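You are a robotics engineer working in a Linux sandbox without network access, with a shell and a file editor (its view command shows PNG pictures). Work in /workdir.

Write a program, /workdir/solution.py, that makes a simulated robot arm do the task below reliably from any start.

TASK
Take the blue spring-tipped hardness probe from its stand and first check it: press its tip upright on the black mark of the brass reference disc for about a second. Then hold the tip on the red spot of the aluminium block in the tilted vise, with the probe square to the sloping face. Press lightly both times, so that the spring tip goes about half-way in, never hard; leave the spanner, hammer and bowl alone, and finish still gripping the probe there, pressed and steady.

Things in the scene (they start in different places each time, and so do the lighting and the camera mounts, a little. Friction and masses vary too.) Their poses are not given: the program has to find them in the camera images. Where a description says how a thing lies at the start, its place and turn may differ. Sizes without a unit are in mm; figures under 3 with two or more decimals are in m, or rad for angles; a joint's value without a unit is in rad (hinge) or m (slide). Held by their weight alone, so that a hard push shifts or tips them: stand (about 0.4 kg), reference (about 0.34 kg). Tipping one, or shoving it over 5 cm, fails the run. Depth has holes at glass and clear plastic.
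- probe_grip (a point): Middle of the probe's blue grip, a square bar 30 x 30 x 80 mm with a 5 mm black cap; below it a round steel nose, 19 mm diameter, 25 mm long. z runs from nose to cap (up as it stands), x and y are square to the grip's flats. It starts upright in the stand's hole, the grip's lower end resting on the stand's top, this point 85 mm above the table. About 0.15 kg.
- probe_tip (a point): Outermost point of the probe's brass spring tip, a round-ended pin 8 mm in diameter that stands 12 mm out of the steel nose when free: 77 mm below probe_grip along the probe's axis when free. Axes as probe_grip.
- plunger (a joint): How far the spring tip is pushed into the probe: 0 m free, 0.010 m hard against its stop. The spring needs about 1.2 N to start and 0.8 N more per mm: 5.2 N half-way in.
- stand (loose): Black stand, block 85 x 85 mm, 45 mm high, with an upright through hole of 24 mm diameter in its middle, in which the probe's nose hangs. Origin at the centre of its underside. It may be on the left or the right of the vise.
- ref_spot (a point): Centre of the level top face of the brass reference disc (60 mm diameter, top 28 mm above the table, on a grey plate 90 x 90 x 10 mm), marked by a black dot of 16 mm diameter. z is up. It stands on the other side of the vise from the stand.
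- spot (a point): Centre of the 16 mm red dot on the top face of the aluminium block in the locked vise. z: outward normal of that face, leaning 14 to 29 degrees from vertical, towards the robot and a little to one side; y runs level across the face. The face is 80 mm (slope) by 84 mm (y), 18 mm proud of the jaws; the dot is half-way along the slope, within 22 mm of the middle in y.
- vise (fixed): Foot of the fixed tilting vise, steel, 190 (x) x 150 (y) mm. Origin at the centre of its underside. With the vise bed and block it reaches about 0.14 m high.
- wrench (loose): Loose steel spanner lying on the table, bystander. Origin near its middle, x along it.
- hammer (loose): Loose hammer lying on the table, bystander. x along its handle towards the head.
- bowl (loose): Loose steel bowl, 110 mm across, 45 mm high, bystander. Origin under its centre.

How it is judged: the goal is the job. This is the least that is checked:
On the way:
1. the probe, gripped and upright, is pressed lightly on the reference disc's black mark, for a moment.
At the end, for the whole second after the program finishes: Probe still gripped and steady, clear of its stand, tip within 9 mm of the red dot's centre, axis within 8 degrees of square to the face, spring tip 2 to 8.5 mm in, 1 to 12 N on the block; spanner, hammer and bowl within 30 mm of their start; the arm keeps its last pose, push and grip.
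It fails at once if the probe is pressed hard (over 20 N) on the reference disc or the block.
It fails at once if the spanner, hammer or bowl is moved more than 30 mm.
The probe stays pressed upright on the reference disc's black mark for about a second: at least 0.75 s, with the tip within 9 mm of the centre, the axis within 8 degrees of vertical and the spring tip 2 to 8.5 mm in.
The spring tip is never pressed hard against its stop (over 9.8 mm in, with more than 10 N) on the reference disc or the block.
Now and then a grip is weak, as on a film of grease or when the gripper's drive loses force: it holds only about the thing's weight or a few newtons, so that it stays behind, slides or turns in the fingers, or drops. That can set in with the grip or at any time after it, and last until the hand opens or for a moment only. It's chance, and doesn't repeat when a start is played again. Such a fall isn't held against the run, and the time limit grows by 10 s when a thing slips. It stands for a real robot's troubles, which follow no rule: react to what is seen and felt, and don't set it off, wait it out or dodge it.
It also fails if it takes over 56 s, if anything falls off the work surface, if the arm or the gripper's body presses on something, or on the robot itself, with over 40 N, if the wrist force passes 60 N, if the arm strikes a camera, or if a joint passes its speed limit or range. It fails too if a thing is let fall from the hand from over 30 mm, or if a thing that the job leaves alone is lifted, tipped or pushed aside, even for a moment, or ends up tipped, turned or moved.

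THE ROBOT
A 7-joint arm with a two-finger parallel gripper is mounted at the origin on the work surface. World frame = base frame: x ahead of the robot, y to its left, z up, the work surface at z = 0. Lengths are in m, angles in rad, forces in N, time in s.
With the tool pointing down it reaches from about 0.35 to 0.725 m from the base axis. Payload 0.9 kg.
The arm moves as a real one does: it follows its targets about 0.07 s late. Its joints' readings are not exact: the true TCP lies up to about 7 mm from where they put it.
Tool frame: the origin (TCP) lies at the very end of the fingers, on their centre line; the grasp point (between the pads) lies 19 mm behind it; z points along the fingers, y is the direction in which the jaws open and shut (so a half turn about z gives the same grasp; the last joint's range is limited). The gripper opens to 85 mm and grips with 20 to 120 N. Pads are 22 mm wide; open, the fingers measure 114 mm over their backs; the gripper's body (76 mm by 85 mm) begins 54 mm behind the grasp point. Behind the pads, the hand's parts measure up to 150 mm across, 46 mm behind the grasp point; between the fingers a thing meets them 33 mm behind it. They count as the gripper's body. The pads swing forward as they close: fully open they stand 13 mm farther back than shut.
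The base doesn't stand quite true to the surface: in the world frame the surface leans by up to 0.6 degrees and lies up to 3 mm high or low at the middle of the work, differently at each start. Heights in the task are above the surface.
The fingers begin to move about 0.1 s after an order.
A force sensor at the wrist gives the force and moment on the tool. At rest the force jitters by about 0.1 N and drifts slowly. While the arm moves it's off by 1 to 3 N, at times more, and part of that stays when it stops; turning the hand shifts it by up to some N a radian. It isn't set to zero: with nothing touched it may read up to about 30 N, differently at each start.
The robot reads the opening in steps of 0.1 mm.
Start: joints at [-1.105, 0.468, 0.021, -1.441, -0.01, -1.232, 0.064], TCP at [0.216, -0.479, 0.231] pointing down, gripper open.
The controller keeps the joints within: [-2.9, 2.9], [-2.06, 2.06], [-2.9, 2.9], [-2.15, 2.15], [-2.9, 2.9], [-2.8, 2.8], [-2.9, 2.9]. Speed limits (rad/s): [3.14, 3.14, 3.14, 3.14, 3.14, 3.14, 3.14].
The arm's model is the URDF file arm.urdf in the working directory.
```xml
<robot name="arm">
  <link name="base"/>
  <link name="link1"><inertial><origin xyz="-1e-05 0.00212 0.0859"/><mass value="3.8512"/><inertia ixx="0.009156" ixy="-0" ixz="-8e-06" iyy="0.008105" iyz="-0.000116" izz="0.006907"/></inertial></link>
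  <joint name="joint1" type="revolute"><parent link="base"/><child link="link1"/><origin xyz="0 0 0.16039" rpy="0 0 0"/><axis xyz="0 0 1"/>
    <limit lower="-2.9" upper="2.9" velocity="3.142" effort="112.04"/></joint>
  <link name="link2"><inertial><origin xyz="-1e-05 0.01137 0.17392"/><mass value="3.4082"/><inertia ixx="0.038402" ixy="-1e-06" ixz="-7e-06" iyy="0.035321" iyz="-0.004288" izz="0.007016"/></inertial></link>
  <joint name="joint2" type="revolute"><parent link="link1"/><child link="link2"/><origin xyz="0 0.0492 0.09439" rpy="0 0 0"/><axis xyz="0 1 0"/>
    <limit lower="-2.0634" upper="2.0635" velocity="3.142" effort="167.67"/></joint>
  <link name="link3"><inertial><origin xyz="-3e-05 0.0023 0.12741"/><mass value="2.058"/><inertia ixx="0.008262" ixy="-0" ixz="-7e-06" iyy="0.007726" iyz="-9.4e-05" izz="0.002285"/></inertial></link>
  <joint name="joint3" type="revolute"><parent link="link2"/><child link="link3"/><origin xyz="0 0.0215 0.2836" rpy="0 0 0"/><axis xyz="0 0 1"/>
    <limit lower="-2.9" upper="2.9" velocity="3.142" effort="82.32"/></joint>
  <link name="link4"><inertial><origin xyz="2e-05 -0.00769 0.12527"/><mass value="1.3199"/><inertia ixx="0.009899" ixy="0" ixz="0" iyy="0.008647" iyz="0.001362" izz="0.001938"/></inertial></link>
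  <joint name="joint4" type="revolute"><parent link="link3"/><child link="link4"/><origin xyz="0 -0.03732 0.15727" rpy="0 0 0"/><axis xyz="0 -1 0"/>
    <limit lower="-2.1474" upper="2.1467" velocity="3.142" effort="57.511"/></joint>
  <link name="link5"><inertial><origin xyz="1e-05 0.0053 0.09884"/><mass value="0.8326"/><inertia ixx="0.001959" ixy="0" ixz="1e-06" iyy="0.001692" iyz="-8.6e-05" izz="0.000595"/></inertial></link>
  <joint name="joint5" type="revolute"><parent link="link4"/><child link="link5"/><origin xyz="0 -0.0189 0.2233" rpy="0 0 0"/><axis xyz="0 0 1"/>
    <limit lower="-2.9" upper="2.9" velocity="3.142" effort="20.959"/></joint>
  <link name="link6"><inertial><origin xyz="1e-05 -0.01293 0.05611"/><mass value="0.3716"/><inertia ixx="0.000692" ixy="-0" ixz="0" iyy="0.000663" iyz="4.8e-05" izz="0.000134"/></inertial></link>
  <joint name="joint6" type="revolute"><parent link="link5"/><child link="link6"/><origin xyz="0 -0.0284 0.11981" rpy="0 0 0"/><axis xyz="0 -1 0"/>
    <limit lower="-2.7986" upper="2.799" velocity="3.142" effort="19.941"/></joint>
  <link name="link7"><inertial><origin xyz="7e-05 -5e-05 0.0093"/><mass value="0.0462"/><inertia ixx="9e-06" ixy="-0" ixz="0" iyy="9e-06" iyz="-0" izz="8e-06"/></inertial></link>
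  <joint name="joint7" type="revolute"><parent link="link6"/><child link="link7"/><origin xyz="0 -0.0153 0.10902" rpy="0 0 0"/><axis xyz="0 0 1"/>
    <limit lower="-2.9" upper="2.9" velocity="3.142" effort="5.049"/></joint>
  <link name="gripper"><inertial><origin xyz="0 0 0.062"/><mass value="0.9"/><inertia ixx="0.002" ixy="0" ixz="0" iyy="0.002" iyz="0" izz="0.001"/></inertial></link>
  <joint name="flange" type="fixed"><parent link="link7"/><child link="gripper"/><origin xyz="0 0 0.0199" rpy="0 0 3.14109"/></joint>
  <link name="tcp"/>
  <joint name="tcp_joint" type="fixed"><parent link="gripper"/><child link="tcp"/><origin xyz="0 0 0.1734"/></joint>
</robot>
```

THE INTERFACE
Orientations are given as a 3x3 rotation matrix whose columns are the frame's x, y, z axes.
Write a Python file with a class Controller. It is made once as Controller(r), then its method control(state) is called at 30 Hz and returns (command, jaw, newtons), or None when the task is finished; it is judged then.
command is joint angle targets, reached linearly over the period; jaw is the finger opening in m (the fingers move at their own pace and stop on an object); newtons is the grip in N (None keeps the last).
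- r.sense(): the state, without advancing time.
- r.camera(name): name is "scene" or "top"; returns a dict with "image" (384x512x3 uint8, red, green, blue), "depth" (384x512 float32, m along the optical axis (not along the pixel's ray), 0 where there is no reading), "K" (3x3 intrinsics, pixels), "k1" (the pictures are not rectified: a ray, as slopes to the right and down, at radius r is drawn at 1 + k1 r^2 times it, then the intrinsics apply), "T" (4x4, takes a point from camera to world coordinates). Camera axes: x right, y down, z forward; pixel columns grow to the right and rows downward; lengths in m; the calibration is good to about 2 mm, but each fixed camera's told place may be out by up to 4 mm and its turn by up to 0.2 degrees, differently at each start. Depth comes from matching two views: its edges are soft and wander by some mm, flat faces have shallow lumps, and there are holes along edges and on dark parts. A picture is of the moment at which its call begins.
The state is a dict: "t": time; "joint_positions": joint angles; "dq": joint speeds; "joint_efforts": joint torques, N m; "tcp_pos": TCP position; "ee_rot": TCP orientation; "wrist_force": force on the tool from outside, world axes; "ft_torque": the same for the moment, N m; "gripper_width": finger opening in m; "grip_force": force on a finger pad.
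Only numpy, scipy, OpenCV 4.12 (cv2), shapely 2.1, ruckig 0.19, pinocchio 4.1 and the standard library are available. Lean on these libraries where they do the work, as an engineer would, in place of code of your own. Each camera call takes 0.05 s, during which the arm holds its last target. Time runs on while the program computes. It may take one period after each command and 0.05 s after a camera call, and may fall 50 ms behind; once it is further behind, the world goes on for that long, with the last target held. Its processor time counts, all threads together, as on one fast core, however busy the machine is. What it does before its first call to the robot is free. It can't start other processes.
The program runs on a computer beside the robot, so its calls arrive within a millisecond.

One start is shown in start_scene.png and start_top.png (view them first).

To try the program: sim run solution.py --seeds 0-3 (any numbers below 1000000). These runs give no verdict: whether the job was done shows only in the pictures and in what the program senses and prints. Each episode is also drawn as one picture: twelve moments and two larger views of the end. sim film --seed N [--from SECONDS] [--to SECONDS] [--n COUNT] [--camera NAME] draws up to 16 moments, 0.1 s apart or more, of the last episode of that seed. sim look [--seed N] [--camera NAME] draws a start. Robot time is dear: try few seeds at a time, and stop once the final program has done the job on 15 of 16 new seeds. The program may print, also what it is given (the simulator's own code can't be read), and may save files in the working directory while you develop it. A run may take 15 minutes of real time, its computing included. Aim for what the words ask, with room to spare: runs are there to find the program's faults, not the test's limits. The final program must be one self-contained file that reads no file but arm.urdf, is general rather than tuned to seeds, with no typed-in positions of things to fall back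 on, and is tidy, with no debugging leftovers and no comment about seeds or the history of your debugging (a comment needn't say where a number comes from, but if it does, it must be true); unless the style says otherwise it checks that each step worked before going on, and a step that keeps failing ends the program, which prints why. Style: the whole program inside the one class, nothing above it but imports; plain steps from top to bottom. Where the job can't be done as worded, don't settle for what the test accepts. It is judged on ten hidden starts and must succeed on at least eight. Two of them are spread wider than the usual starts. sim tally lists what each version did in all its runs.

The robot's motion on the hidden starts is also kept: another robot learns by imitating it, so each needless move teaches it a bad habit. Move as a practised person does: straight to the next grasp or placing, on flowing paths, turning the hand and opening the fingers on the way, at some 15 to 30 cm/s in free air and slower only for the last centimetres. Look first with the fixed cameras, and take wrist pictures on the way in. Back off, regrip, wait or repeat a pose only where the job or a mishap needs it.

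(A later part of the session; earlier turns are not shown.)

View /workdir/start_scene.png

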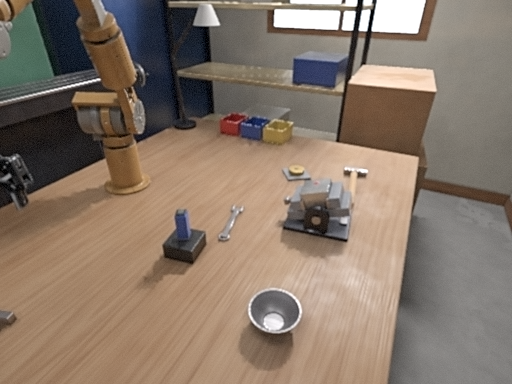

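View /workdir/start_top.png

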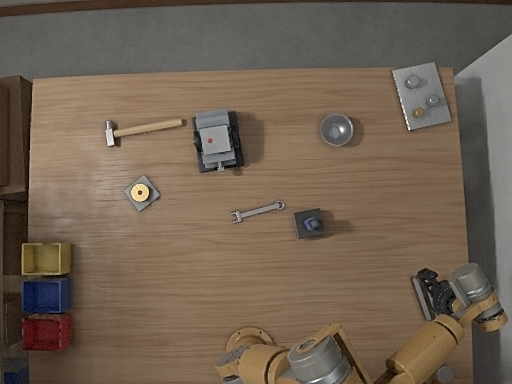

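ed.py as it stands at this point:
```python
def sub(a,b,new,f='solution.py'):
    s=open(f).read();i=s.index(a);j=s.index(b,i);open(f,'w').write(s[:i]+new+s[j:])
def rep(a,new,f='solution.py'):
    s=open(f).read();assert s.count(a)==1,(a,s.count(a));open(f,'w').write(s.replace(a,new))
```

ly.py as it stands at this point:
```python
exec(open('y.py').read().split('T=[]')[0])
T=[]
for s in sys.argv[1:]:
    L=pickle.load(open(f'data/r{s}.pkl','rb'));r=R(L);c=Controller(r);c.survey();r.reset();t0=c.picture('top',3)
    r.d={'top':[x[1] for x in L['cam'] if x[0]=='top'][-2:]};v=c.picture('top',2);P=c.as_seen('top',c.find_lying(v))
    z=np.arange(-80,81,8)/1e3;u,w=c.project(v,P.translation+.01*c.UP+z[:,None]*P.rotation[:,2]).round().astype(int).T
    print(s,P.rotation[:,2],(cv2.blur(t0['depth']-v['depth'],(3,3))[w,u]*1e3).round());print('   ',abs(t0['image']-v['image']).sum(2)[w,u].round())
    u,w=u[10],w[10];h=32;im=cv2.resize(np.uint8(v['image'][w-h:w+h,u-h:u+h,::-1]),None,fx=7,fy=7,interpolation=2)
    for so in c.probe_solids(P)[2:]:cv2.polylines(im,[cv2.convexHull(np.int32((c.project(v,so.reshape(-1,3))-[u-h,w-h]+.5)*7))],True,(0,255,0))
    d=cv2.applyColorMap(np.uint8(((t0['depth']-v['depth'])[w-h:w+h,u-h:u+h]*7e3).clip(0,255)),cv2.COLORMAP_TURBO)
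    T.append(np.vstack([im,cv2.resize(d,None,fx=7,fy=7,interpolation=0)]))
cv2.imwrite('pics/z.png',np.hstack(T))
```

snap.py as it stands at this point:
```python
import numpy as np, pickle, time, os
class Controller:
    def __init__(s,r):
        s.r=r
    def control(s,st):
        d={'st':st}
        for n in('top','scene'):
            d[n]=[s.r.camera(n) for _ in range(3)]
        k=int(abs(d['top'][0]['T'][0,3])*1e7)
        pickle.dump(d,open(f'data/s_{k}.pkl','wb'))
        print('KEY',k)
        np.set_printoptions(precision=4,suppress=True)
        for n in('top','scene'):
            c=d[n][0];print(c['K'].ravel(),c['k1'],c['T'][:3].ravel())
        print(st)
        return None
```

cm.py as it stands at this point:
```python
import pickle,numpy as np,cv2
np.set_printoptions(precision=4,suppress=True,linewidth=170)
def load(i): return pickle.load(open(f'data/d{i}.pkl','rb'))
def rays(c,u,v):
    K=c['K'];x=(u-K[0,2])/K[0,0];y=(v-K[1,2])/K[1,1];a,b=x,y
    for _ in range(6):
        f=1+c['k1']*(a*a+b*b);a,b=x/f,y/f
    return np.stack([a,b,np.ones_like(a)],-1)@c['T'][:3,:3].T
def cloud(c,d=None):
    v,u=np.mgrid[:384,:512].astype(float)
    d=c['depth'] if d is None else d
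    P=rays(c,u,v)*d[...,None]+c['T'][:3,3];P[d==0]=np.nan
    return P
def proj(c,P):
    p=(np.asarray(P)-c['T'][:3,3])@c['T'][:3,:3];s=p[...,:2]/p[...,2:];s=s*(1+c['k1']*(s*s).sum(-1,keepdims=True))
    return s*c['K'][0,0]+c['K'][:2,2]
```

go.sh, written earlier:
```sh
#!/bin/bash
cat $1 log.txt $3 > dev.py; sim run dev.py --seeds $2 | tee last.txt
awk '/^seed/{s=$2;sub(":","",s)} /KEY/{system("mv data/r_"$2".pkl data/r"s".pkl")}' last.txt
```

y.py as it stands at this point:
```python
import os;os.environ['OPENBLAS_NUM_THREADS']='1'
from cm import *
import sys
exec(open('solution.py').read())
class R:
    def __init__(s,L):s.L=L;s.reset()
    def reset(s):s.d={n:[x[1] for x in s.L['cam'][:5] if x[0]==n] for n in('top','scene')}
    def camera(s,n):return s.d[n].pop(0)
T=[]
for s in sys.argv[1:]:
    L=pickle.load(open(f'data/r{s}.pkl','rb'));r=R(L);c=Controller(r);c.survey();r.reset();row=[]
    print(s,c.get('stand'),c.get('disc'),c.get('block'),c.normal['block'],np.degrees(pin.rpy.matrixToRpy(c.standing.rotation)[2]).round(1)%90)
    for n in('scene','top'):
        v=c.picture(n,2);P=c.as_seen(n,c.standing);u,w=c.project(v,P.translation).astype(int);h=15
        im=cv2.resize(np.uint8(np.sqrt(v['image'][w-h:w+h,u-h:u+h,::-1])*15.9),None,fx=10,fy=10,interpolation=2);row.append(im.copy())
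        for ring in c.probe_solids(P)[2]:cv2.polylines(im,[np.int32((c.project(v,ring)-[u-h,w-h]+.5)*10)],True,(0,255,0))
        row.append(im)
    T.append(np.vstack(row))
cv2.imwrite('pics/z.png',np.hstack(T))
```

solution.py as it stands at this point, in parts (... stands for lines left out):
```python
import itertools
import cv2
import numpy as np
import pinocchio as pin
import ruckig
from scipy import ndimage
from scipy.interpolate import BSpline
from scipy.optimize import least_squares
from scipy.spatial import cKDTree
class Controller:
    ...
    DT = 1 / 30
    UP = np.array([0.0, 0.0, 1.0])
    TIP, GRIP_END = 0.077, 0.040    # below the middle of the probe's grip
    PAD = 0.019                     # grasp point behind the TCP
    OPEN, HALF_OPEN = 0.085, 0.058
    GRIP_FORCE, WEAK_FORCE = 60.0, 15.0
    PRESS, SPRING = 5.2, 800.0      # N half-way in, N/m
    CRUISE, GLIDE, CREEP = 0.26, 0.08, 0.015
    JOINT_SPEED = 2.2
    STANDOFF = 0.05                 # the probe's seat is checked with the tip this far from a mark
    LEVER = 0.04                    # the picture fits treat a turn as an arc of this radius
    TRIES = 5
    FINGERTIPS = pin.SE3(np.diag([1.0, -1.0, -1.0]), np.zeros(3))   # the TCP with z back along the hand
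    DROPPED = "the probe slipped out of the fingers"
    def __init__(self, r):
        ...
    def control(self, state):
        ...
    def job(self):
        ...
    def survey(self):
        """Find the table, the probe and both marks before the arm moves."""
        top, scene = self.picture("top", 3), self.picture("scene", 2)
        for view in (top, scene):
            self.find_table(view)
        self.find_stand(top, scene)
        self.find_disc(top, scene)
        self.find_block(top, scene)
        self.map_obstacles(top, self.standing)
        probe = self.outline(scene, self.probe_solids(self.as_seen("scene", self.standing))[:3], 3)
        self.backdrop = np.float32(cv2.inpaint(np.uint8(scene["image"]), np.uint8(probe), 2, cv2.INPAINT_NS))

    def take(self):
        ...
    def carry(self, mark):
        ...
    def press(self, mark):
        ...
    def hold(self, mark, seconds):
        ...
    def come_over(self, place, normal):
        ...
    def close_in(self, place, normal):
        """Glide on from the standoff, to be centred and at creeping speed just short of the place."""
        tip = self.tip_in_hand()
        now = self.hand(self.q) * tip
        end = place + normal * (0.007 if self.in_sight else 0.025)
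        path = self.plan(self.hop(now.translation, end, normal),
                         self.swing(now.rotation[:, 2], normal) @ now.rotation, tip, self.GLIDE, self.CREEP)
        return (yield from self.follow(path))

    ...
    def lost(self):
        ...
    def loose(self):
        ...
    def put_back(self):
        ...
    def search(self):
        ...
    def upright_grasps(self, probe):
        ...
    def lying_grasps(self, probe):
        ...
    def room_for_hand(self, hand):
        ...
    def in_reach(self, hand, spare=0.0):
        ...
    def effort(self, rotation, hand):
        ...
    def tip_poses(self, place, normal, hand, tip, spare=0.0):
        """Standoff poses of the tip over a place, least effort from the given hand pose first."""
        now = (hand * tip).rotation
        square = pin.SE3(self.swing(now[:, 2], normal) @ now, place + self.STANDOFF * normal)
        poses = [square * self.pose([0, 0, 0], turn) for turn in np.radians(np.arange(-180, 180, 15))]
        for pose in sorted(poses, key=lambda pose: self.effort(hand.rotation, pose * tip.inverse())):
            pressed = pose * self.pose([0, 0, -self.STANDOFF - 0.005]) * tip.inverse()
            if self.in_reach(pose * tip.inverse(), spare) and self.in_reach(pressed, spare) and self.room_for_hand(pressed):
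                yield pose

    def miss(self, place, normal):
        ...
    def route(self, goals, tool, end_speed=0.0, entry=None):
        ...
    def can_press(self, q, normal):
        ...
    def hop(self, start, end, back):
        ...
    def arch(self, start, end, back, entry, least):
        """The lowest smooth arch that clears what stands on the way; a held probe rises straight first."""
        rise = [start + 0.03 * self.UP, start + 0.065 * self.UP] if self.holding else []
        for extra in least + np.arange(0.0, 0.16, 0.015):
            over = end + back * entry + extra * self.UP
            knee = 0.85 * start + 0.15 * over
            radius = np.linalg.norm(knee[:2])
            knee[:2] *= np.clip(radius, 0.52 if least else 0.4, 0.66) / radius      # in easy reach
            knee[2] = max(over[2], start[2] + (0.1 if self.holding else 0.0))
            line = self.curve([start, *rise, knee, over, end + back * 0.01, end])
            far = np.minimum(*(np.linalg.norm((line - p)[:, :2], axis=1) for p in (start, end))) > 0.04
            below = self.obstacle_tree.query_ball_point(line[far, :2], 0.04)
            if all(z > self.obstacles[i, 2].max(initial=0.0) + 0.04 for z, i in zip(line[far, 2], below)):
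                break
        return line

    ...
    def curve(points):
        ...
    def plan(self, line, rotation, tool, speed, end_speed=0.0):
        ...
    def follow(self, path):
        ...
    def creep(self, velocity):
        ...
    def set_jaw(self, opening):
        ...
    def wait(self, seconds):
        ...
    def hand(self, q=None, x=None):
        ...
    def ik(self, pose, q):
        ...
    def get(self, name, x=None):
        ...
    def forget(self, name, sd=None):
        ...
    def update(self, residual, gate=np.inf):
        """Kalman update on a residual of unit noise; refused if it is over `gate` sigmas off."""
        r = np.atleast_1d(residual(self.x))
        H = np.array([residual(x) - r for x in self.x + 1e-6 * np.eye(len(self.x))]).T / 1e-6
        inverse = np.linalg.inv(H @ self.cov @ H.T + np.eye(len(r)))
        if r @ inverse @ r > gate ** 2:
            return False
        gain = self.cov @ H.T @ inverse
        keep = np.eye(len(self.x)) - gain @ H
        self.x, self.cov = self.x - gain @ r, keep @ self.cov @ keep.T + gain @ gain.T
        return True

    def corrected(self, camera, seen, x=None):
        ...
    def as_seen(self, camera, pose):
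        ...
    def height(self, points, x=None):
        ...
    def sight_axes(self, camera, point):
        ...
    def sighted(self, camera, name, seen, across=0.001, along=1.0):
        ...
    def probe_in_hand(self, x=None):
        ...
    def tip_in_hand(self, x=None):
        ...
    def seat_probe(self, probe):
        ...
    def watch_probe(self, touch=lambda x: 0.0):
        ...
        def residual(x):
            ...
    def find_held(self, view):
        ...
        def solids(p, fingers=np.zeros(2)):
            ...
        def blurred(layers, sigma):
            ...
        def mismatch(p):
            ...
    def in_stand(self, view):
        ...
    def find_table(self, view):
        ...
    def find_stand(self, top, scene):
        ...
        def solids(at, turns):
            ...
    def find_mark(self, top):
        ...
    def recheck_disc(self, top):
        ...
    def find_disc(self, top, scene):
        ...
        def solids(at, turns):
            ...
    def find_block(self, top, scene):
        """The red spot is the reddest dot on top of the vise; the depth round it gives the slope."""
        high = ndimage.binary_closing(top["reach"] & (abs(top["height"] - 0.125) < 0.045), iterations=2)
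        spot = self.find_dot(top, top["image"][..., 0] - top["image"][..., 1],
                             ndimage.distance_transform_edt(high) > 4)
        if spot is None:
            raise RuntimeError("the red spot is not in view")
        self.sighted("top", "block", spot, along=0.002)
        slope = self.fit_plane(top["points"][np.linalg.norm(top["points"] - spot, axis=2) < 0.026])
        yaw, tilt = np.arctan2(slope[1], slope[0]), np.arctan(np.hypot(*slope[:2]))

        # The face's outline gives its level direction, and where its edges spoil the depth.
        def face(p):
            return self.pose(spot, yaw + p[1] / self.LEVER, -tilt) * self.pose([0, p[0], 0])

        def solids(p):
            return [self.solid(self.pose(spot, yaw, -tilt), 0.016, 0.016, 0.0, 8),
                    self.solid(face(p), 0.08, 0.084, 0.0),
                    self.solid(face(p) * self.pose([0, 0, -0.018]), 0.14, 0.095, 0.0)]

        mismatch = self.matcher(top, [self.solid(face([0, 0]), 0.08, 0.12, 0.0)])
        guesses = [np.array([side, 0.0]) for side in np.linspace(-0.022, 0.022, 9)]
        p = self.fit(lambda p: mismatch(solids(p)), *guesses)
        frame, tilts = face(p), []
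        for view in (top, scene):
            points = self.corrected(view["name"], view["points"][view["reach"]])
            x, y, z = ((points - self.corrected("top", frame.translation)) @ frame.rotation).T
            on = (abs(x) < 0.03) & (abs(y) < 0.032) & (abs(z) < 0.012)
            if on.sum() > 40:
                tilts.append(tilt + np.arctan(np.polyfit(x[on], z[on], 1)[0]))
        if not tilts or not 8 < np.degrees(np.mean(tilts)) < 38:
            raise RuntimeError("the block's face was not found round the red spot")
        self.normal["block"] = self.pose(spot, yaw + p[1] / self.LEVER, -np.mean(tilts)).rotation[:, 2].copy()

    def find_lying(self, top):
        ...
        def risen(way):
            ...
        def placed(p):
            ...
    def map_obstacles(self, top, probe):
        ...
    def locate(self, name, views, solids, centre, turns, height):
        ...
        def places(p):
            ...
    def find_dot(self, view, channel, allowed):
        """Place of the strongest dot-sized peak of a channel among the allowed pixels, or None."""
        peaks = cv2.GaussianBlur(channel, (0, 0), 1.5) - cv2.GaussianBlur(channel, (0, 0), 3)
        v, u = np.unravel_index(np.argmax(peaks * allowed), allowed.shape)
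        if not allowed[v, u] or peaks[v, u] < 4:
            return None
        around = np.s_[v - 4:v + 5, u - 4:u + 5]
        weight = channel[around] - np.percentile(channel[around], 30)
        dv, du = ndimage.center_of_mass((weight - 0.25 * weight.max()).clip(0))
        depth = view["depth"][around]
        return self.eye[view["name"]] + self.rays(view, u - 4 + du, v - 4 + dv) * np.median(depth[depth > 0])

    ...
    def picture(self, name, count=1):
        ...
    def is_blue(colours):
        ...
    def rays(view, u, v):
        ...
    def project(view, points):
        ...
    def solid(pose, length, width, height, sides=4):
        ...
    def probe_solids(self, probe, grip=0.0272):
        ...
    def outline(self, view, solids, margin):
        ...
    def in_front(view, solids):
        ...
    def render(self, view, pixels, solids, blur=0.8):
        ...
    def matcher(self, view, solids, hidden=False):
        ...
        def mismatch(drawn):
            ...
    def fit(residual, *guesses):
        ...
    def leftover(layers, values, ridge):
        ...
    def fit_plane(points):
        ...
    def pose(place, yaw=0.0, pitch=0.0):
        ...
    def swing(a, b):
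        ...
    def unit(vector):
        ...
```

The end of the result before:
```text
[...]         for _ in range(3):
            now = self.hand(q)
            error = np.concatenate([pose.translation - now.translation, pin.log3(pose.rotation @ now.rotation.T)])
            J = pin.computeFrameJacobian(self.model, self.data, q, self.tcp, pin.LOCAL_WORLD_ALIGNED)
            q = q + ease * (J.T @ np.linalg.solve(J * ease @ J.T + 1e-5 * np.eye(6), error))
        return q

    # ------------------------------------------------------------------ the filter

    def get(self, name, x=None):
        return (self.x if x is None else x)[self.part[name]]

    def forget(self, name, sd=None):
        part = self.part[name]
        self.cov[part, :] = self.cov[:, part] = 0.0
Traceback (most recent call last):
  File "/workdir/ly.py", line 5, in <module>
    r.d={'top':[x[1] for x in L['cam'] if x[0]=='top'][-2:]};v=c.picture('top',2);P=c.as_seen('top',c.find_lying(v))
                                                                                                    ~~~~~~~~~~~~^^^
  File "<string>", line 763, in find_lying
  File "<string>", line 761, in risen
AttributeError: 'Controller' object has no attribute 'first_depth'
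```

```bash
cd /workdir; python - <<'E'
from ed import *
rep('''        self.map_obstacles(top, self.standing)
''','''        self.map_obstacles(top, self.standing)
        # Later pictures are compared with these, the scene's with the probe painted out.
        self.first_depth = top["depth"]
''')
rep('''            pressed = pose * self.pose([0, 0, -self.STANDOFF - 0.005]) * tip.inverse()
            if self.in_reach(pose * tip.inverse(), spare) and''','''            above = pose * tip.inverse()
            pressed = pose * self.pose([0, 0, -self.STANDOFF - 0.005]) * tip.inverse()
            if self.in_reach(above, spare) and''')
rep('[start + 0.03 * self.UP, start + 0.065 * self.UP]','[start + 0.04 * self.UP, start + 0.075 * self.UP]')
rep('(0.1 if self.holding else 0.0)','(0.11 if self.holding else 0.0)')
rep('(0.007 if self.in_sight','(0.008 if self.in_sight')
E
python ly.py 3 6 | grep '^[36]' | cut -c1-40; sim run snap.py --seeds 200-229 >/dev/null
cat > pm.py <<'E'
import os;os.environ['OPENBLAS_NUM_THREADS']='1'
from cm import *
import glob
src=open('solution.py').read()
src=src.replace("        if not tilts or","        print('tilts',np.degrees(tilts).round(),'yaw',np.degrees([yaw,yaw+p[1]/.04]).round(),round(p[0]*1e3),end=' ')\n        if not tilts or")
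src=src.replace("        if not allowed[v, u] or","        o=peaks*allowed;o[v-6:v+7,u-6:u+7]=0;print('pk %.0f/%.0f br %.0f'%(peaks[v,u],o.max(),cv2.GaussianBlur(view['image']@np.float32([1,0,-1]),(0,0),3)[v,u]),end=' | ')\n        if not allowed[v, u] or")
src=src.replace("        if r @ inverse @ r > gate","        self.chi=max(getattr(self,'chi',0),(r@inverse@r)**.5)\n        if r @ inverse @ r > gate")
exec(src)
class R:
    def __init__(s,d):s.d=d
    def camera(s,n):return s.d[n].pop(0)
for f in sorted(glob.glob('data/s_*')):
    d=pickle.load(open(f,'rb'));c=Controller(R(d));print(f[7:-4],end=' ')
    try:
        c.survey();c.q=d['st']['joint_positions']
        def go(p):c.q,c.speed=p[-1];c.state={'joint_positions':c.q}
        P=c.standing;go(c.route(c.upright_grasps(P),c.FINGERTIPS));c.holding=True;c.jaw=0;seat=c.hand().inverse()*P;c.get('seat')[:]=[*seat.translation[::2],np.arctan2(*-seat.rotation[::2,2])]
        for m in('disc','block'):tip=c.tip_in_hand();go(c.route(c.tip_poses(c.get(m),c.normal[m],c.hand(),tip),tip,.08))
        print('chi %.1f'%c.chi,*[c.get(m)[:2].round(2) for m in('stand','disc','block')],round(c.get('seat')[2]*57.3))
    except Exception as e:print('FAIL',repr(e))
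E
python pm.py
```

```text
3 [-0.6198 -0.7848  0.    ] [ 2.  9. 12.
6 [ 0.4969 -0.8678  0.    ] [  3.  10.  
3952783 pk 39/-0 br 57 | pk 19/1 br 27 | tilts [26. 24.] yaw [-6. -8.] 14 chi 2.3 [0.53 0.38] [ 0.44 -0.38] [ 0.51 -0.11] 0
3991558 pk 45/-0 br 68 | pk 18/1 br 25 | tilts [15. 15.] yaw [-19. -11.] 14 chi 1.3 [0.52 0.28] [ 0.4 -0.2] [0.64 0.07] 0
4008096 pk 39/-0 br 64 | pk 17/0 br 18 | tilts [28. 27.] yaw [ 9. -8.] 18 chi 1.6 [0.51 0.24] [ 0.45 -0.21] [0.67 0.07] 0
4012800 pk 34/0 br 60 | pk 14/0 br 23 | tilts [17. 18.] yaw [-0.  8.] -16 chi 1.9 [0.43 0.26] [ 0.35 -0.31] [0.52 0.05] 0
4026424 pk 52/-0 br 76 | pk 13/0 br 21 | tilts [16. 17.] yaw [19. 20.] -13 chi 1.3 [ 0.51 -0.33] [0.44 0.32] [ 0.57 -0.05] 0
4031352 pk 43/-0 br 69 | pk 14/0 br 22 | tilts [22. 19.] yaw [15. 17.] -11 chi 1.7 [ 0.4  -0.32] [0.49 0.27] [ 0.54 -0.09] 0
4049778 pk 25/-0 br 47 | pk 15/1 br 18 | tilts [18. 16.] yaw [-20. -20.] -10 chi 1.9 [0.57 0.35] [ 0.56 -0.39] [0.6  0.13] 0
4087618 pk 34/-0 br 55 | pk 16/0 br 24 | tilts [19. 17.] yaw [10. 15.] 19 chi 1.3 [0.54 0.2 ] [ 0.54 -0.27] [ 0.62 -0.01] 0
4110832 pk 44/0 br 64 | pk 19/1 br 29 | tilts [23. 24.] yaw [4. 3.] 0 chi 1.3 [0.46 0.35] [ 0.51 -0.31] [ 0.65 -0.08] 0
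4118129 pk 34/-0 br 56 | pk 17/0 br 27 | tilts [27. 27.] yaw [14. 15.] 18 chi 1.6 [0.49 0.15] [ 0.55 -0.38] [0.69 0.02] 0
4130295 pk 32/0 br 53 | pk 16/0 br 23 | tilts [21. 22.] yaw [15. 17.] -14 chi 1.8 [0.62 0.15] [ 0.54 -0.24] [ 0.55 -0.03] 0
4133528 pk 44/0 br 60 | pk 20/1 br 21 | tilts [24. 24.] yaw [-16. -13.] -3 chi 1.4 [0.53 0.32] [ 0.52 -0.36] [0.56 0.1 ] 0
4171965 pk 53/-0 br 76 | pk 16/0 br 24 | tilts [19. 19.] yaw [-5.  7.] -18 chi 1.0 [ 0.44 -0.19] [0.64 0.3 ] [0.68 0.1 ] 0
4175225 pk 54/0 br 79 | pk 17/1 br 23 | tilts [19. 18.] yaw [1. 7.] -21 chi 1.0 [ 0.59 -0.17] [0.54 0.37] [0.53 0.02] 0
4178828 pk 34/-0 br 55 | pk 16/1 br 24 | tilts [20. 18.] yaw [11.  7.] 3 chi 1.6 [0.48 0.35] [ 0.38 -0.38] [0.51 0.  ] 0
4185136 pk 40/-0 br 62 | pk 16/0 br 17 | tilts [18. 15.] yaw [14. 13.] 16 chi 1.5 [ 0.51 -0.3 ] [0.42 0.22] [0.59 0.02] 0
4230513 pk 37/0 br 58 | pk 17/1 br 25 | tilts [19. 21.] yaw [ -4. -12.] 16 chi 1.2 [0.57 0.28] [ 0.38 -0.42] [ 0.53 -0.04] 0
4274218 pk 38/0 br 57 | pk 18/1 br 20 | tilts [20. 18.] yaw [-8. -3.] -13 chi 2.1 [0.55 0.37] [ 0.57 -0.23] [0.51 0.01] 0
4285982 pk 39/-0 br 65 | pk 14/0 br 18 | tilts [24. 27.] yaw [20. 13.] 18 chi 1.6 [ 0.52 -0.34] [0.55 0.28] [ 0.62 -0.02] 0
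4292415 pk 50/-0 br 76 | pk 13/1 br 24 | tilts [24. 21.] yaw [-5. -7.] 5 chi 1.9 [ 0.5  -0.18] [0.54 0.35] [ 0.67 -0.06] 0
4300628 pk 42/-0 br 62 | pk 17/1 br 18 | tilts [17. 17.] yaw [14.  5.] 10 chi 1.7 [ 0.57 -0.35] [0.58 0.34] [ 0.61 -0.01] 0
4313188 pk 45/-0 br 61 | pk 16/1 br 19 | tilts [20. 22.] yaw [-24. -11.] -16 chi 1.7 [ 0.48 -0.36] [0.41 0.37] [0.52 0.06] 0
4339950 pk 29/-0 br 50 | pk 11/0 br 9 | tilts [25. 27.] yaw [-8. -9.] 8 chi 1.2 [0.39 0.22] [ 0.36 -0.37] [0.64 0.09] 0
4345600 pk 30/-0 br 50 | pk 14/0 br 9 | tilts [28. 25.] yaw [-9. -4.] 8 chi 1.4 [0.37 0.41] [ 0.45 -0.28] [0.62 0.06] 0
4345936 pk 63/-0 br 87 | pk 17/0 br 24 | tilts [13. 15.] yaw [-8.  5.] -2 chi 1.3 [ 0.48 -0.22] [0.37 0.36] [0.54 0.13] 0
4355794 pk 38/-0 br 56 | pk 19/1 br 22 | tilts [24. 26.] yaw [-10. -10.] -18 chi 1.3 [0.59 0.25] [ 0.44 -0.28] [0.59 0.1 ] 0
4359138 pk 38/-0 br 59 | pk 16/0 br 22 | tilts [21. 23.] yaw [-7.  4.] -21 chi 1.7 [ 0.46 -0.2 ] [0.42 0.18] [0.65 0.05] 0
4372469 pk 45/-0 br 62 | pk 17/1 br 21 | tilts [29. 28.] yaw [-2.  0.] -12 chi 1.6 [ 0.56 -0.34] [0.43 0.25] [ 0.65 -0.06] 0
4391345 pk 26/0 br 53 | pk 20/0 br 22 | tilts [27. 27.] yaw [2. 5.] 2 chi 1.2 [ 0.57 -0.34] [0.42 0.4 ] [ 0.62 -0.1 ] 0
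4410500 pk 36/-0 br 57 | pk 15/0 br 20 | tilts [27. 24.] yaw [-13. -15.] -5 chi 1.2 [0.54 0.33] [ 0.54 -0.37] [ 0.64 -0.05] 0
```

```bash
cd /workdir; md5sum solution.py; for r in 300-307 308-315; do ./go.sh solution.py $r tr.txt | grep -v -e drawn -e KEY -e 'look .*[0-9]  $' | sed 's/(forces smoothed.*limit)//'; done
```

```text
94a66e9fae35a82855265cf9809c296e  solution.py
seed 300: ran (15.98 s, 0.45 s of it while the program computed)
  peaks : {'wrist_N': 7.63, 'joint_speed': 0.38}
  printed:
    9.5 touch corr [ 0.7 -1.2 -0.4] seat [0.5 5.5 0.8] w 29.2 g 60 disc off 2.6 lean 0.0 F 5.3 
    14.4 touch corr [ 0.2 -0.  -0. ] seat [-0.7  7.1  0.8] w 29.2 g 60 block off 0.5 lean 0.0 F 5.1 
    Done: the probe is checked and pressed on the red spot.
seed 301: ran (16.03 s, 0.43 s of it while the program computed)
  peaks : {'wrist_N': 11.65, 'joint_speed': 0.19}
  printed:
    9.8 touch corr [ 0.5 -0.4  0.1] seat [-0.9  8.1 -0.1] w 29.8 g 58 disc off 1.0 lean 0.1 F 5.3 
    14.5 touch corr [-0.5 -0.1 -0.2] seat [-0.5 10.7 -0.4] w 29.8 g 58 block off 0.8 lean 0.4 F 5.2 
    Done: the probe is checked and pressed on the red spot.
seed 302: ran (16.58 s, 0.35 s of it while the program computed)
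  peaks : {'wrist_N': 9.21, 'joint_speed': 0.21}
  printed:
    6.8 look  corr [0. 0. 0.] seat [0.4 6.7 0.5] w 29.2 g 59  UNSEEN
    9.7 touch corr [ 0.5 -2.9 -0.6] seat [2.1 6.3 1.1] w 29.2 g 60 disc off 4.9 lean 0.6 F 5.2 
    15.0 touch corr [-0.5  0.2 -0.3] seat [2.8 5.1 0.8] w 29.2 g 60 block off 0.4 lean 0.1 F 5.6 
    Done: the probe is checked and pressed on the red spot.
seed 303: ran (19.1 s, 0.4 s of it while the program computed)
  peaks : {'wrist_N': 15.03, 'joint_speed': 0.29}
  printed:
    4.7 s, disc: the probe slipped out of the fingers.
    12.5 touch corr [ 0.5 -0.9 -0.6] seat [-3.1  6.  -0.1] w 29.2 g 61 disc off 1.9 lean 0.1 F 5.4 
    17.6 touch corr [ 0.3 -0.3 -0.5] seat [-5.1  8.  -0.2] w 29.2 g 61 block off 0.4 lean 0.0 F 5.2 
    Done: the probe is checked and pressed on the red spot.
seed 304: ran (17.13 s, 0.4 s of it while the program computed)
  peaks : {'wrist_N': 14.13, 'joint_speed': 0.23}
  printed:
    10.1 touch corr [ 0.9 -0.4  0.9] seat [-3.8  6.8 -0.4] w 29.3 g 59 disc off 1.9 lean 0.1 F 5.3 
    15.6 touch corr [-0.2 -0.6 -0.2] seat [-4.   7.6 -0.2] w 29.3 g 59 block off 0.4 lean 0.0 F 5.2 
    Done: the probe is checked and pressed on the red spot.
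seed 305: ran (17.38 s, 0.38 s of it while the program computed)
  peaks : {'wrist_N': 5.46, 'joint_speed': 0.24}
  printed:
    11.1 touch corr [-0.   0.  -0.3] seat [0.4 7.1 0.1] w 29.0 g 61 disc off 0.1 lean 0.1 F 5.6 
    15.8 touch corr [-0.1 -0.2 -0.8] seat [ 0.2  8.  -0.1] w 29.0 g 61 block off 0.4 lean 0.1 F 5.4 
    Done: the probe is checked and pressed on the red spot.
seed 306: ran (18.68 s, 0.42 s of it while the program computed)
  peaks : {'wrist_N': 12.23, 'joint_speed': 0.27}
  printed:
    11.9 touch corr [1.7 0.  1.5] seat [-0.8  6.6 -0.3] w 30.8 g 56 disc off 2.8 lean 0.2 F 5.4 
    17.1 touch corr [-0.4 -0.2  0.3] seat [ 0.2  6.5 -0.3] w 30.8 g 56 block off 0.2 lean 0.1 F 5.3 
    Done: the probe is checked and pressed on the red spot.
seed 307: ran (17.02 s, 0.36 s of it while the program computed)
  peaks : {'wrist_N': 6.23, 'joint_speed': 0.22}
  printed:
    10.3 touch corr [0.2 0.  0.1] seat [ 0.8  6.6 -0.2] w 29.2 g 60 disc off 0.5 lean 0.0 F 5.4 
    15.5 touch corr [0.2 0.1 0.1] seat [ 1.2  7.5 -0.2] w 29.2 g 60 block off 0.4 lean 0.0 F 5.3 
    Done: the probe is checked and pressed on the red spot.
8 run
seed 308: ran (15.87 s, 0.33 s of it while the program computed)
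  peaks : {'wrist_N': 7.52, 'joint_speed': 0.22}
  printed:
    9.4 touch corr [ 0.3 -0.6  0.6] seat [-0.5  5.3  0.3] w 29.3 g 60 disc off 0.7 lean 0.0 F 5.1 
    14.3 touch corr [-0.3 -0.2 -0.1] seat [-1.1  5.9  0.6] w 29.3 g 60 block off 0.2 lean 0.0 F 5.2 
    Done: the probe is checked and pressed on the red spot.
seed 309: ran (17.89 s, 0.36 s of it while the program computed)
  peaks : {'wrist_N': 6.65, 'joint_speed': 0.23}
  printed:
    11.2 touch corr [1.1 0.1 0.1] seat [1.1 7.5 0.5] w 29.2 g 50 disc off 1.6 lean 0.3 F 5.2 
    16.3 touch corr [ 0.  -0.4 -0.4] seat [1.2 9.4 0.7] w 29.2 g 50 block off 0.9 lean 0.1 F 5.4 
    Done: the probe is checked and pressed on the red spot.
seed 310: ran (16.77 s, 0.44 s of it while the program computed)
  peaks : {'wrist_N': 6.01, 'joint_speed': 0.38}
  printed:
    9.8 touch corr [-0.4 -0.4 -0.3] seat [-0.5  5.4  0.3] w 29.0 g 61 disc off 0.7 lean 0.1 F 5.1 
    15.2 touch corr [ 0.1 -0.2 -0. ] seat [-1.   6.5  0.4] w 29.0 g 61 block off 0.3 lean 0.0 F 5.5 
    Done: the probe is checked and pressed on the red spot.
seed 311: ran (14.97 s, 0.3 s of it while the program computed)
  peaks : {'wrist_N': 9.16, 'joint_speed': 0.28}
  printed:
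    8.5 touch corr [ 0. -0.  0.] seat [-3.2  7.1  0.8] w 29.2 g 60 disc off 0.4 lean 0.0 F 5.4 UNSEEN
    13.4 touch corr [-0.6 -0.8 -0.6] seat [-6.5  7.4  0.4] w 29.2 g 60 block off 1.0 lean 0.2 F 5.2 
    Done: the probe is checked and pressed on the red spot.
seed 312: ran (55.11 s, 0.31 s of it while the program computed)
  peaks : {'wrist_N': 24.63, 'joint_speed': 0.56}
  printed:
    The probe has moved in the fingers.
    The probe has moved in the fingers.
    7.3 s, disc: the grip is loose.
    The probe has moved in the fingers.
    The probe has moved in the fingers.
    20.6 touch corr [-4.6 -9.3 -0.9] seat [-0.1  8.7  0.1] w 29.0 g 61 disc off 10.6 lean 8.7 F 5.1 
    20.6 s, disc: the tip is 11 mm off and leans 9 degrees.
    The probe has moved in the fingers.
    The probe has moved in the fingers.
    32.3 s, disc: the grip is loose.
    40.6 s, disc: the probe slipped out of the fingers.
    48.2 touch corr [-0.1 -0.3  0. ] seat [-0.4  6.  -0.9] w 29.2 g 60 disc off 0.4 lean 0.2 F 5.3 
    53.6 touch corr [0.6 0.1 0.5] seat [-0.5  7.  -0.9] w 29.2 g 60 block off 1.1 lean 0.1 F 5.0 
    Done: the probe is checked and pressed on the red spot.
seed 313: ran (16.08 s, 0.52 s of it while the program computed)
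  peaks : {'wrist_N': 9.89, 'joint_speed': 0.36}
  printed:
    9.7 touch corr [-0.5 -0.5  0.2] seat [-0.1  5.3  0.5] w 29.2 g 61 disc off 1.1 lean 0.1 F 5.2 
    14.5 touch corr [ 0.6 -0.2 -0.7] seat [-1.7  8.   0.5] w 29.2 g 61 block off 0.6 lean 0.1 F 5.1 
    Done: the probe is checked and pressed on the red spot.
seed 314: ran (16.34 s, 0.38 s of it while the program computed)
  peaks : {'wrist_N': 9.49, 'joint_speed': 0.32}
  printed:
    9.2 touch corr [-0.3  0.9  1. ] seat [-2.3  6.7  0.6] w 29.2 g 60 disc off 1.3 lean 0.4 F 5.4 
    14.8 touch corr [ 0.1 -1.  -0.6] seat [-4.5  7.   0.5] w 29.2 g 60 block off 1.2 lean 0.1 F 5.2 
    Done: the probe is checked and pressed on the red spot.
seed 315: ran (14.42 s, 0.33 s of it while the program computed)
  peaks : {'wrist_N': 7.63, 'joint_speed': 0.33}
  printed:
    8.3 touch corr [ 0.4 -1.1 -0.2] seat [-0.4  7.   0.1] w 29.2 g 60 disc off 1.2 lean 0.2 F 5.4 
    12.9 touch corr [ 0.6  0.1 -0.3] seat [ 0.6  7.3 -0. ] w 29.2 g 60 block off 0.6 lean 0.1 F 5.1 
    Done: the probe is checked and pressed on the red spot.
8 run
```

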